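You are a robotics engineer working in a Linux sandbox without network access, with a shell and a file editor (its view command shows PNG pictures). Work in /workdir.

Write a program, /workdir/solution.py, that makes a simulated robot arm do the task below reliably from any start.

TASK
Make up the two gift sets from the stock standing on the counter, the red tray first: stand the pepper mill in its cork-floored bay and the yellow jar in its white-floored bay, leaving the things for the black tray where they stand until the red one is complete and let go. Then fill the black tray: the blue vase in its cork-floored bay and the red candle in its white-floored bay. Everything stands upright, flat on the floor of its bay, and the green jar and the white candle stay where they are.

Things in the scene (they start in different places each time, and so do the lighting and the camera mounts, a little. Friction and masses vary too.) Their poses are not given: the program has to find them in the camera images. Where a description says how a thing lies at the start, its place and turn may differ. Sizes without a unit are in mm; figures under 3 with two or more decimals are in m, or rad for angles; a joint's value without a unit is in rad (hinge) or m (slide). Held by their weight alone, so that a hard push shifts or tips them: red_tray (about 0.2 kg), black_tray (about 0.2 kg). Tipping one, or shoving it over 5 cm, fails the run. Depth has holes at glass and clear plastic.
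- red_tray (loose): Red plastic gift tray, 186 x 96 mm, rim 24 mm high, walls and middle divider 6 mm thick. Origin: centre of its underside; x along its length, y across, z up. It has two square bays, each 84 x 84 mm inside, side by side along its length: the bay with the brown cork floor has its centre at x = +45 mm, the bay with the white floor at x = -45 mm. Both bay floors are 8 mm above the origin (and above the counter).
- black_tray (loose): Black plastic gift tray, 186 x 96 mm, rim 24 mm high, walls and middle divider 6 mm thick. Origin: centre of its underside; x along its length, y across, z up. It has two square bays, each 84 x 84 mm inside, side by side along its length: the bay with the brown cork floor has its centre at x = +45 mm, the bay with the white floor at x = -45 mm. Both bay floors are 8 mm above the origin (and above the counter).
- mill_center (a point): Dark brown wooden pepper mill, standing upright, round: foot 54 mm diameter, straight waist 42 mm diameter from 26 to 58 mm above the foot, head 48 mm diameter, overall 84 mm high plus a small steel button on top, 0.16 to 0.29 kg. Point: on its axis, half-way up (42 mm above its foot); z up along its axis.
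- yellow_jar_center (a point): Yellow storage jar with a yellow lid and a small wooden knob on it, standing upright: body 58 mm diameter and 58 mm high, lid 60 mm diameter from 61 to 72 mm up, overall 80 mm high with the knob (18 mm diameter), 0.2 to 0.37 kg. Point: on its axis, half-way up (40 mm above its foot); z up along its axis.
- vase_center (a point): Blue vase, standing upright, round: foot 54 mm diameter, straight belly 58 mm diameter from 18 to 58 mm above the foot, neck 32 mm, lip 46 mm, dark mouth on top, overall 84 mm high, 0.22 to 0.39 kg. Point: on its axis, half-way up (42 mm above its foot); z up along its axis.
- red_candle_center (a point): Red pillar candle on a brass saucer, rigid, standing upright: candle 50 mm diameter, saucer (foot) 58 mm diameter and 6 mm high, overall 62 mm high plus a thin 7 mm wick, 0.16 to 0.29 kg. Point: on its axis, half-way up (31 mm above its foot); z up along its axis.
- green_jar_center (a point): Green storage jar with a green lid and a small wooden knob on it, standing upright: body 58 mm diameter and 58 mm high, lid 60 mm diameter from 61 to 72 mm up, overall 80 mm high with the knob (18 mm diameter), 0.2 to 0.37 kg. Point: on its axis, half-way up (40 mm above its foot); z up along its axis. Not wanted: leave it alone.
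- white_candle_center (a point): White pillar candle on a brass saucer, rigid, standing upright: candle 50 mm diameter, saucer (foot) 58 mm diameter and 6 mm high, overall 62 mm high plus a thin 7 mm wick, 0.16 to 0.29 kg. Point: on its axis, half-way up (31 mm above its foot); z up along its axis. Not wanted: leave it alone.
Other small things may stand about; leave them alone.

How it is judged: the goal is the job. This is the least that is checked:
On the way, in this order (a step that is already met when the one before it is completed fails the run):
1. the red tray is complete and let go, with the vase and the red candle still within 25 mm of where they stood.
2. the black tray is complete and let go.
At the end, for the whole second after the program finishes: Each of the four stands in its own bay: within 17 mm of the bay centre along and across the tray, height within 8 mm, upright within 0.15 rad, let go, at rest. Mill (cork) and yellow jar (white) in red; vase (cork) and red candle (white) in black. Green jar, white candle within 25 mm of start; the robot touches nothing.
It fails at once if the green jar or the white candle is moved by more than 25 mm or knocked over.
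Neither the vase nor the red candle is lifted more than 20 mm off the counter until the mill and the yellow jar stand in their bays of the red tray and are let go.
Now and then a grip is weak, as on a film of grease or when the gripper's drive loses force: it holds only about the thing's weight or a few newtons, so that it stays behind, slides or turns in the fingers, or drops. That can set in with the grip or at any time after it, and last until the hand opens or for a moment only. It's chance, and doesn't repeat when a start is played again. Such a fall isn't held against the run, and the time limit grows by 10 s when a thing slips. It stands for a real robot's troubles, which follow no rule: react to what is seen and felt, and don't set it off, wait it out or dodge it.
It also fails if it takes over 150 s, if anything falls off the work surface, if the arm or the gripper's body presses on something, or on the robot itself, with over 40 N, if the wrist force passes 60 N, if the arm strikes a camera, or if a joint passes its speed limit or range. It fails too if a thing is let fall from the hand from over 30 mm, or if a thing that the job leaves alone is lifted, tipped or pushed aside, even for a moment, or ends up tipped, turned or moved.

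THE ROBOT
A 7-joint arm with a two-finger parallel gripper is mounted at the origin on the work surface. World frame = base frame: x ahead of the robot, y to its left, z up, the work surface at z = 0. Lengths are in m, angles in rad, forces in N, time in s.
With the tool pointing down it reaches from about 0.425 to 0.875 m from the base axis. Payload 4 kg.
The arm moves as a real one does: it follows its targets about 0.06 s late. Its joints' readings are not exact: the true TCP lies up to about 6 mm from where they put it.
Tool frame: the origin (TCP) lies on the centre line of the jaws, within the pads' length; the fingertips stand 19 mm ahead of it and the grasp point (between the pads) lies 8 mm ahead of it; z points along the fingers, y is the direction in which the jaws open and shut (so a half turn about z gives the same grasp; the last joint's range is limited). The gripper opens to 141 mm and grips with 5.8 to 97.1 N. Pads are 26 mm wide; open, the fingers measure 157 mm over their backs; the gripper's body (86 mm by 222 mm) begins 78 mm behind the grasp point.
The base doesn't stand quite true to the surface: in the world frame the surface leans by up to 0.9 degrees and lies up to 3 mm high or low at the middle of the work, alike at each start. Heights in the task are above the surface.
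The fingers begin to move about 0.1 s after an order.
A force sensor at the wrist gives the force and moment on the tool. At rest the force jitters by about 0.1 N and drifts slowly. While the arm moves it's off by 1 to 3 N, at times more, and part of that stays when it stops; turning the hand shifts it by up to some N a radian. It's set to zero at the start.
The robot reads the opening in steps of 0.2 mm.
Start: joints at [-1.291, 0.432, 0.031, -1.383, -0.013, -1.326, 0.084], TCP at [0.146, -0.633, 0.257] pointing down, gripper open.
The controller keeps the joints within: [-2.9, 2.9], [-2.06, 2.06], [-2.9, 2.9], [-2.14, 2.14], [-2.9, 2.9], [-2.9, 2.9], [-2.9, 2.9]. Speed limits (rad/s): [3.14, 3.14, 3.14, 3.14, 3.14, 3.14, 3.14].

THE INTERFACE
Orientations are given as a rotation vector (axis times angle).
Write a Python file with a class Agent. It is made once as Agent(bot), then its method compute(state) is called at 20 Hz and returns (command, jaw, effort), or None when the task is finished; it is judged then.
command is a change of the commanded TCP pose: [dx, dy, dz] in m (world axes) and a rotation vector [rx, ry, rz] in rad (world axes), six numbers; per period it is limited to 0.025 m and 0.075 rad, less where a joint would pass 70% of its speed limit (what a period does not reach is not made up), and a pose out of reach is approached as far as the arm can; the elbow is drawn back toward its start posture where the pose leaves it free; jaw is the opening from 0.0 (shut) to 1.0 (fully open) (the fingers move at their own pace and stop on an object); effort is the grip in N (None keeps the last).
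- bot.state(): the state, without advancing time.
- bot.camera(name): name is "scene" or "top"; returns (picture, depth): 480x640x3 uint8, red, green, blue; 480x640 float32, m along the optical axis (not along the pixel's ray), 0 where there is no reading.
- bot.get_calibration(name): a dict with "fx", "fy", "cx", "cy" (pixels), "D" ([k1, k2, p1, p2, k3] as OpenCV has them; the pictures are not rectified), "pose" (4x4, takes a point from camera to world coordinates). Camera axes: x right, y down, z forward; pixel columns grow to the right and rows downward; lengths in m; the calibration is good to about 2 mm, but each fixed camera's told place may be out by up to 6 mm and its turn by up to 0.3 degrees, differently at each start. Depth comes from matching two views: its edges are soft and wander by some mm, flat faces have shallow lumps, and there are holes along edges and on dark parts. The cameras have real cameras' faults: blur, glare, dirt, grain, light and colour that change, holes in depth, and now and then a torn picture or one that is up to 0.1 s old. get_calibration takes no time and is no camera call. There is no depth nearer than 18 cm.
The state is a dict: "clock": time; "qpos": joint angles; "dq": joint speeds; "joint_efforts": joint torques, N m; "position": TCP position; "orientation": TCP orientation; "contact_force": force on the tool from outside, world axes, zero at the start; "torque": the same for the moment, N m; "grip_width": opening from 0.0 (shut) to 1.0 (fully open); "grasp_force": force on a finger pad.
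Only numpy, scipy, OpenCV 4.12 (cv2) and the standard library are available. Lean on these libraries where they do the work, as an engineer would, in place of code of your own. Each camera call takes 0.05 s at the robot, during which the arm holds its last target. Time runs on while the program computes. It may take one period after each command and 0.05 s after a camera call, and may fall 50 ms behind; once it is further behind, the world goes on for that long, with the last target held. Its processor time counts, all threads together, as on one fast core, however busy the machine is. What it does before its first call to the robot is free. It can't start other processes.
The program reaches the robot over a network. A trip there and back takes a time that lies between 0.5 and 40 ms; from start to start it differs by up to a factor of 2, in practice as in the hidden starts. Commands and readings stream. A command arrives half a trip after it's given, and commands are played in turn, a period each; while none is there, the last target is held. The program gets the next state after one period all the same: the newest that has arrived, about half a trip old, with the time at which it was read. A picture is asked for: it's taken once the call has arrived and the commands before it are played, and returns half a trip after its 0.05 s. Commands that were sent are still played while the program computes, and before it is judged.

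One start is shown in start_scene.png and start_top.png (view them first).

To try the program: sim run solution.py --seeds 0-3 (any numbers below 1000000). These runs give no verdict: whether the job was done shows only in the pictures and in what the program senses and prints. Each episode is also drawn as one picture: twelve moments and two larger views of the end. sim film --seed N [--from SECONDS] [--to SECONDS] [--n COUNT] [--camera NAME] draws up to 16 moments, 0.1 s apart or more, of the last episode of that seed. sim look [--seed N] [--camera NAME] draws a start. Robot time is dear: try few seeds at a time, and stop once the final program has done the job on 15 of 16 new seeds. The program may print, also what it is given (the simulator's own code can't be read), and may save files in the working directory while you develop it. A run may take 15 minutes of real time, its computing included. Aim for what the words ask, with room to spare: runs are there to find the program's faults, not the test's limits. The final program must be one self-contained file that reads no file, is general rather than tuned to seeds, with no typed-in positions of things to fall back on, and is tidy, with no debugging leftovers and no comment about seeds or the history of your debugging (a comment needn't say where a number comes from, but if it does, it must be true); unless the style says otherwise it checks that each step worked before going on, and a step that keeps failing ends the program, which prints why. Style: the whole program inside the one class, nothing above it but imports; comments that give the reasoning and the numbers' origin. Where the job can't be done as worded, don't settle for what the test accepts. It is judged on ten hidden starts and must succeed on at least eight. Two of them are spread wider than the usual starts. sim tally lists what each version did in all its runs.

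View /workdir/start_scene.png

View /workdir/start_top.png

```bash
cd /workdir; ls -la; sim --help; sim run --help; sim look --help; sim film --help; nproc; python3 -c "import matplotlib"; python3 --version
```

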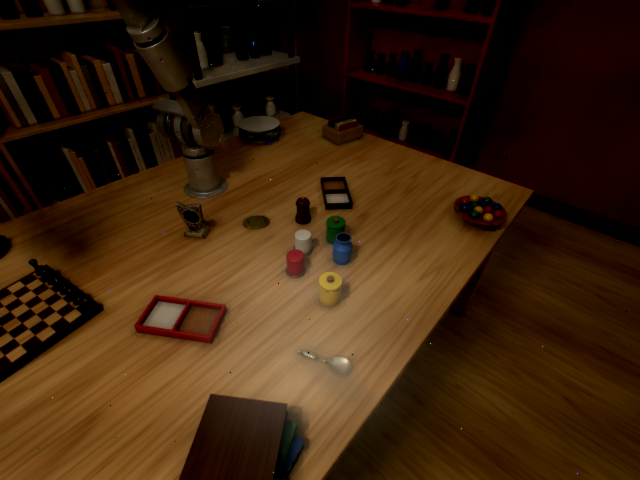

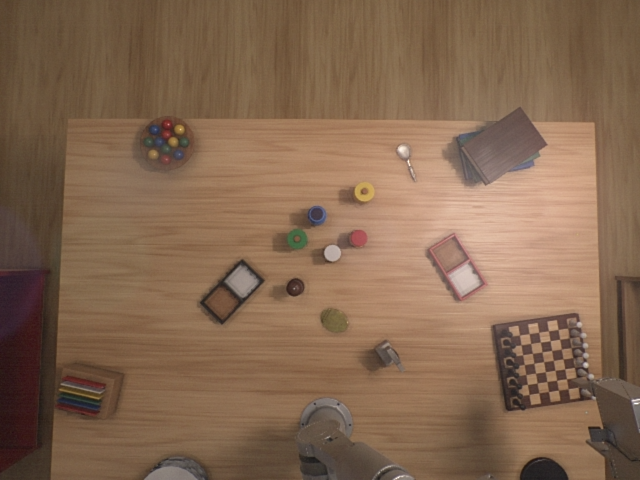

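```text
total 636
drwxr-xr-x  3 agent agent   4096 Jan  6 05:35 .
drwxr-xr-x 23 root  root    4096 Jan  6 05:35 ..
drwxr-xr-x  2 agent agent   4096 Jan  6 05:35 pics
-rw-r--r--  1 agent agent 271703 Jan  1  1970 start_scene.png
-rw-r--r--  1 agent agent 363566 Jan  1  1970 start_top.png
usage: sim [-h] {run,look,film,tally} ...

positional arguments:
  {run,look,film,tally}

options:
  -h, --help            show this help message and exit
usage: sim run [-h] [--seeds SEEDS] [--film] program

positional arguments:
  program

options:
  -h, --help     show this help message and exit
  --seeds SEEDS
  --film
usage: sim look [-h] [--seed SEED] [--camera CAMERA]

options:
  -h, --help       show this help message and exit
  --seed SEED
  --camera CAMERA
usage: sim film [-h] [--seed SEED] [--from START] [--to STOP] [--n N]
                [--camera CAMERA]

options:
  -h, --help       show this help message and exit
  --seed SEED
  --from START
  --to STOP
  --n N
  --camera CAMERA
4
Python 3.13.15
Traceback (most recent call last):
  File "<string>", line 1, in <module>
    import matplotlib
ModuleNotFoundError: No module named 'matplotlib'
```

```bash
cd /workdir; mkdir -p data; cat > cap.py <<'E'
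import numpy as np, pickle, time, os
class Agent:
    def __init__(s,bot):
        s.bot=bot
    def compute(s,st):
        b=s.bot
        d={'st':st}
        for n in('top','scene'):
            d[n]=[b.camera(n) for i in range(6)]
            d[n+'_cal']=b.get_calibration(n)
        print(st, d['top_cal'], d['scene_cal'], b.state()['clock'])
        pickle.dump(d,open('data/cap_%d.pkl'%(time.time()*1000),'wb'))
        return None
E
sim run cap.py --seeds 0-5; ls -la data pics
```

```text
seed 0: ran (1.92 s)
  peaks (forces smoothed over 0.04 s; joint_speed as a share of its limit): {'wrist_N': 0.27, 'joint_speed': 0.0}
  printed:
    {'clock': 0.0, 'qpos': array([-1.28777163,  0.43251913,  0.03424463, -1.38812352, -0.01337213,
           -1.32367746,  0.08596303]), 'dq': array([ 0.00248637, -0.00183657,  0.00182461,  0.00017861,  0.00142408,
            0.00289628,  0.00028065]), 'joint_efforts': array([-2.02775452e-01, -4.42558483e+01, -1.97588888e+00,  1.46667995e+01,
           -1.61678436e+00, -9.21743944e-02,  1.46489167e-02]), 'position': array([ 0.14987071, -0.63131888,  0.25524523]), 'orientation': array([-2.46111234e+00,  1.94849755e+00,  2.03998661e-03]), 'contact_force': array([0., 0., 0.]), 'torque': array([-0.00393194, -0.00254333, -0.00591427]), 'grasp_force': 0.0, 'grip_width': 0.999402220324509} {'fx': 391.42, 'fy': 390.97, 'cx': 319.06, 'cy': 238.53, 'D': array([-0.05472,  0.0615 ,  0.0004 ,  0.00075, -0.02051]), 'pose': array([[-0.00737974, -0.99757588,  0.06919471,  0.48144685],
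           [-0.99996264,  0.00705052, -0.00500098,  0.00886414],
           [ 0.004501  , -0.06922903, -0.99759064,  1.19447644],
           [ 0.        ,  0.        ,  0.        ,  1.        ]])} {'fx': 336.7111111111111, 'fy': 336.7111111111111, 'cx': 319.5, 'cy': 239.5, 'D': array([ 0.003 , -0.0001,  0.    ,  0.    ,  0.    ]), 'pose': array([[ 0.77148663,  0.42043221, -0.47754071,  1.03003409],
           [ 0.63622104, -0.50319473,  0.58482293, -0.57285014],
           [ 0.00558243, -0.75500452, -0.65569583,  0.71297919],
           [ 0.        ,  0.        ,  0.        ,  1.        ]])} 0.625
seed 1: ran (1.92 s)
  peaks (forces smoothed over 0.04 s; joint_speed as a share of its limit): {'wrist_N': 0.27, 'joint_speed': 0.0}
  printed:
    {'clock': 0.0, 'qpos': array([-1.28776096,  0.43252891,  0.03422975, -1.38813414, -0.01336911,
           -1.32364923,  0.08594194]), 'dq': array([ 0.00281768, -0.00099515,  0.00614729,  0.00213866,  0.00170849,
            0.00117649,  0.00092976]), 'joint_efforts': array([-2.01725394e-01, -4.42480349e+01, -1.97213268e+00,  1.46761006e+01,
           -1.60982426e+00, -8.91734916e-02,  1.45265795e-02]), 'position': array([ 0.14987129, -0.63132271,  0.25523481]), 'orientation': array([-2.46113471e+00,  1.94847999e+00,  2.03251372e-03]), 'contact_force': array([0., 0., 0.]), 'torque': array([ 0.00583626, -0.01335309,  0.00395065]), 'grasp_force': 0.0, 'grip_width': 0.999402220324509} {'fx': 391.42, 'fy': 390.97, 'cx': 319.06, 'cy': 238.53, 'D': array([-0.05472,  0.0615 ,  0.0004 ,  0.00075, -0.02051]), 'pose': array([[-0.02049133, -0.99672837,  0.07818352,  0.46289834],
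           [-0.99978927,  0.02033219, -0.00283105,  0.01916985],
           [ 0.00123215, -0.07822505, -0.99693496,  1.21603238],
           [ 0.        ,  0.        ,  0.        ,  1.        ]])} {'fx': 336.7111111111111, 'fy': 336.7111111111111, 'cx': 319.5, 'cy': 239.5, 'D': array([ 0.003 , -0.0001,  0.    ,  0.    ,  0.    ]), 'pose': array([[ 0.78174898,  0.39556038, -0.48207936,  1.03349712],
           [ 0.62350908, -0.48311526,  0.61468371, -0.59660851],
           [ 0.01024462, -0.78110923, -0.62431036,  0.67624368],
           [ 0.        ,  0.        ,  0.        ,  1.        ]])} 0.625
seed 2: ran (1.93 s)
  peaks (forces smoothed over 0.04 s; joint_speed as a share of its limit): {'wrist_N': 0.27, 'joint_speed': 0.0}
  printed:
    {'clock': 0.0, 'qpos': array([-1.28774659,  0.43252927,  0.03423662, -1.38812451, -0.01338072,
           -1.32364067,  0.08594905]), 'dq': array([ 6.16444048e-03, -9.11597094e-05,  5.05882110e-03, -1.47315876e-03,
            1.42879556e-03,  2.04222192e-05,  2.29392715e-04]), 'joint_efforts': array([-2.02916409e-01, -4.42552067e+01, -1.98381046e+00,  1.46667143e+01,
           -1.61464379e+00, -9.16441083e-02,  6.19746169e-03]), 'position': array([ 0.14988296, -0.63132837,  0.25523899]), 'orientation': array([-2.46116376e+00,  1.94847055e+00,  2.01637160e-03]), 'contact_force': array([0., 0., 0.]), 'torque': array([ 0.00146984,  0.00766826, -0.00417642]), 'grasp_force': 0.0, 'grip_width': 0.999402220324509} {'fx': 391.42, 'fy': 390.97, 'cx': 319.06, 'cy': 238.53, 'D': array([-0.05472,  0.0615 ,  0.0004 ,  0.00075, -0.02051]), 'pose': array([[ 0.01198429, -0.99719482,  0.07388422,  0.47411612],
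           [-0.99953142, -0.01402811, -0.02720587,  0.03566089],
           [ 0.028166  , -0.07352355, -0.99689566,  1.22295178],
           [ 0.        ,  0.        ,  0.        ,  1.        ]])} {'fx': 336.7111111111111, 'fy': 336.7111111111111, 'cx': 319.5, 'cy': 239.5, 'D': array([ 0.003 , -0.0001,  0.    ,  0.    ,  0.    ]), 'pose': array([[ 0.76786188,  0.41048634, -0.49182222,  1.04885096],
           [ 0.64040522, -0.51152673,  0.57290624, -0.56534237],
           [-0.01641003, -0.75487838, -0.65565947,  0.69794249],
           [ 0.        ,  0.        ,  0.        ,  1.        ]])} 0.6333
seed 3: ran (1.92 s)
  peaks (forces smoothed over 0.04 s; joint_speed as a share of its limit): {'wrist_N': 0.27, 'joint_speed': 0.0}
  printed:
    {'clock': 0.0, 'qpos': array([-1.28775694,  0.43252735,  0.03422596, -1.38812572, -0.01335475,
           -1.32365486,  0.08595242]), 'dq': array([ 4.98177599e-03,  3.56003279e-04,  3.25390652e-03, -9.45632319e-04,
            3.31108356e-04, -1.92188220e-03, -6.60720781e-05]), 'joint_efforts': array([-1.94983746e-01, -4.42518701e+01, -1.97973116e+00,  1.46595787e+01,
           -1.61484692e+00, -8.71090001e-02,  1.61572748e-02]), 'position': array([ 0.14987659, -0.6313225 ,  0.25523888]), 'orientation': array([-2.46111537e+00,  1.94849180e+00,  2.01631991e-03]), 'contact_force': array([0., 0., 0.]), 'torque': array([-0.00388428, -0.00539985, -0.00825732]), 'grasp_force': 0.0, 'grip_width': 0.999402220324509} {'fx': 391.42, 'fy': 390.97, 'cx': 319.06, 'cy': 238.53, 'D': array([-0.05472,  0.0615 ,  0.0004 ,  0.00075, -0.02051]), 'pose': array([[ 0.02347865, -0.99873663,  0.04442847,  0.48820616],
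           [-0.9997021 , -0.02315849,  0.00770732,  0.01965914],
           [-0.00666868, -0.04459619, -0.99898284,  1.22177846],
           [ 0.        ,  0.        ,  0.        ,  1.        ]])} {'fx': 336.7111111111111, 'fy': 336.7111111111111, 'cx': 319.5, 'cy': 239.5, 'D': array([ 0.003 , -0.0001,  0.    ,  0.    ,  0.    ]), 'pose': array([[ 7.67719083e-01,  4.18174317e-01, -4.85528218e-01,
             1.04865769e+00],
           [ 6.40786350e-01, -5.01616348e-01,  5.81183183e-01,
            -5.82164819e-01],
           [-5.13010763e-04, -7.57305275e-01, -6.53060837e-01,
             7.00177540e-01],
           [ 0.00000000e+00,  0.00000000e+00,  0.00000000e+00,
             1.00000000e+00]])} 0.625
seed 4: ran (1.92 s)
  peaks (forces smoothed over 0.04 s; joint_speed as a share of its limit): {'wrist_N': 0.27, 'joint_speed': 0.0}
  printed:
    {'clock': 0.0, 'qpos': array([-1.28775844,  0.43252936,  0.0342336 , -1.38811717, -0.01336689,
           -1.32365558,  0.08592926]), 'dq': array([ 4.09699000e-03, -1.90436309e-03,  2.66086661e-03,  7.12957878e-04,
            1.20007362e-03, -9.97165304e-04, -7.19465538e-05]), 'joint_efforts': array([-2.00112426e-01, -4.42615302e+01, -1.98258643e+00,  1.46681472e+01,
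           -1.61840135e+00, -8.13578926e-02,  4.30466034e-03]), 'position': array([ 0.14987742, -0.63132706,  0.25524153]), 'orientation': array([-2.46115415e+00,  1.94845951e+00,  2.01588564e-03]), 'contact_force': array([0., 0., 0.]), 'torque': array([ 0.01533728, -0.01101588,  0.01647049]), 'grasp_force': 0.0, 'grip_width': 0.999402220324509} {'fx': 391.42, 'fy': 390.97, 'cx': 319.06, 'cy': 238.53, 'D': array([-0.05472,  0.0615 ,  0.0004 ,  0.00075, -0.02051]), 'pose': array([[ 0.01344439, -0.99636263,  0.08414729,  0.4654387 ],
           [-0.99979922, -0.01214472,  0.01593811,  0.00684514],
           [-0.0148582 , -0.08434467, -0.99632586,  1.2171501 ],
           [ 0.        ,  0.        ,  0.        ,  1.        ]])} {'fx': 336.7111111111111, 'fy': 336.7111111111111, 'cx': 319.5, 'cy': 239.5, 'D': array([ 0.003 , -0.0001,  0.    ,  0.    ,  0.    ]), 'pose': array([[ 0.7599148 ,  0.40766571, -0.5062985 ,  1.04532624],
           [ 0.64996841, -0.48661189,  0.5837379 , -0.55717359],
           [-0.00840095, -0.7726691 , -0.63475341,  0.70017177],
           [ 0.        ,  0.        ,  0.        ,  1.        ]])} 0.625
seed 5: ran (1.93 s)
  peaks (forces smoothed over 0.04 s; joint_speed as a share of its limit): {'wrist_N': 0.27, 'joint_speed': 0.0}
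  printed:
    {'clock': 0.0, 'qpos': array([-1.28775614,  0.43251804,  0.03423083, -1.388142  , -0.01336486,
           -1.32366899,  0.08592603]), 'dq': array([ 0.00364077, -0.00290662,  0.00439001,  0.00014329,  0.0013298 ,
           -0.00340088, -0.00138557]), 'joint_efforts': array([-1.96853466e-01, -4.42634279e+01, -1.97542531e+00,  1.46559822e+01,
           -1.61981130e+00, -9.35845598e-02,  1.78374575e-02]), 'position': array([ 0.14987308, -0.63131147,  0.25523823]), 'orientation': array([-2.46114495e+00,  1.94844648e+00,  2.05075625e-03]), 'contact_force': array([0., 0., 0.]), 'torque': array([-0.00129618,  0.00346945,  0.00556157]), 'grasp_force': 0.0, 'grip_width': 0.999402220324509} {'fx': 391.42, 'fy': 390.97, 'cx': 319.06, 'cy': 238.53, 'D': array([-0.05472,  0.0615 ,  0.0004 ,  0.00075, -0.02051]), 'pose': array([[-0.01627759, -0.99785875,  0.06334797,  0.47474048],
           [-0.99967261,  0.01499083, -0.02073526,  0.03038982],
           [ 0.01974122, -0.06366475, -0.99777607,  1.20584624],
           [ 0.        ,  0.        ,  0.        ,  1.        ]])} {'fx': 336.7111111111111, 'fy': 336.7111111111111, 'cx': 319.5, 'cy': 239.5, 'D': array([ 0.003 , -0.0001,  0.    ,  0.    ,  0.    ]), 'pose': array([[ 0.77484527,  0.4179607 , -0.47426117,  1.03656332],
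           [ 0.63188326, -0.49025907,  0.60030791, -0.58580348],
           [ 0.01839428, -0.76482344, -0.64397729,  0.70043824],
           [ 0.        ,  0.        ,  0.        ,  1.        ]])} 0.6333
6 run
data:
total 151232
drwxr-xr-x 2 agent agent     4096 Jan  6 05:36 .
drwxr-xr-x 4 agent agent     4096 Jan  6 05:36 ..
-rw-r--r-- 1 agent agent 25807394 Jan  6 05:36 cap_1799213774461.pkl
-rw-r--r-- 1 agent agent 25807394 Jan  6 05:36 cap_1799213774816.pkl
-rw-r--r-- 1 agent agent 25807394 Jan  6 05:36 cap_1799213775149.pkl
-rw-r--r-- 1 agent agent 25807394 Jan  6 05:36 cap_1799213775385.pkl
-rw-r--r-- 1 agent agent 25807394 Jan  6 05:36 cap_1799213782550.pkl
-rw-r--r-- 1 agent agent 25807394 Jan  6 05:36 cap_1799213782971.pkl

pics:
total 8
drwxr-xr-x 2 agent agent 4096 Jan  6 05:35 .
drwxr-xr-x 4 agent agent 4096 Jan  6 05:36 ..
```

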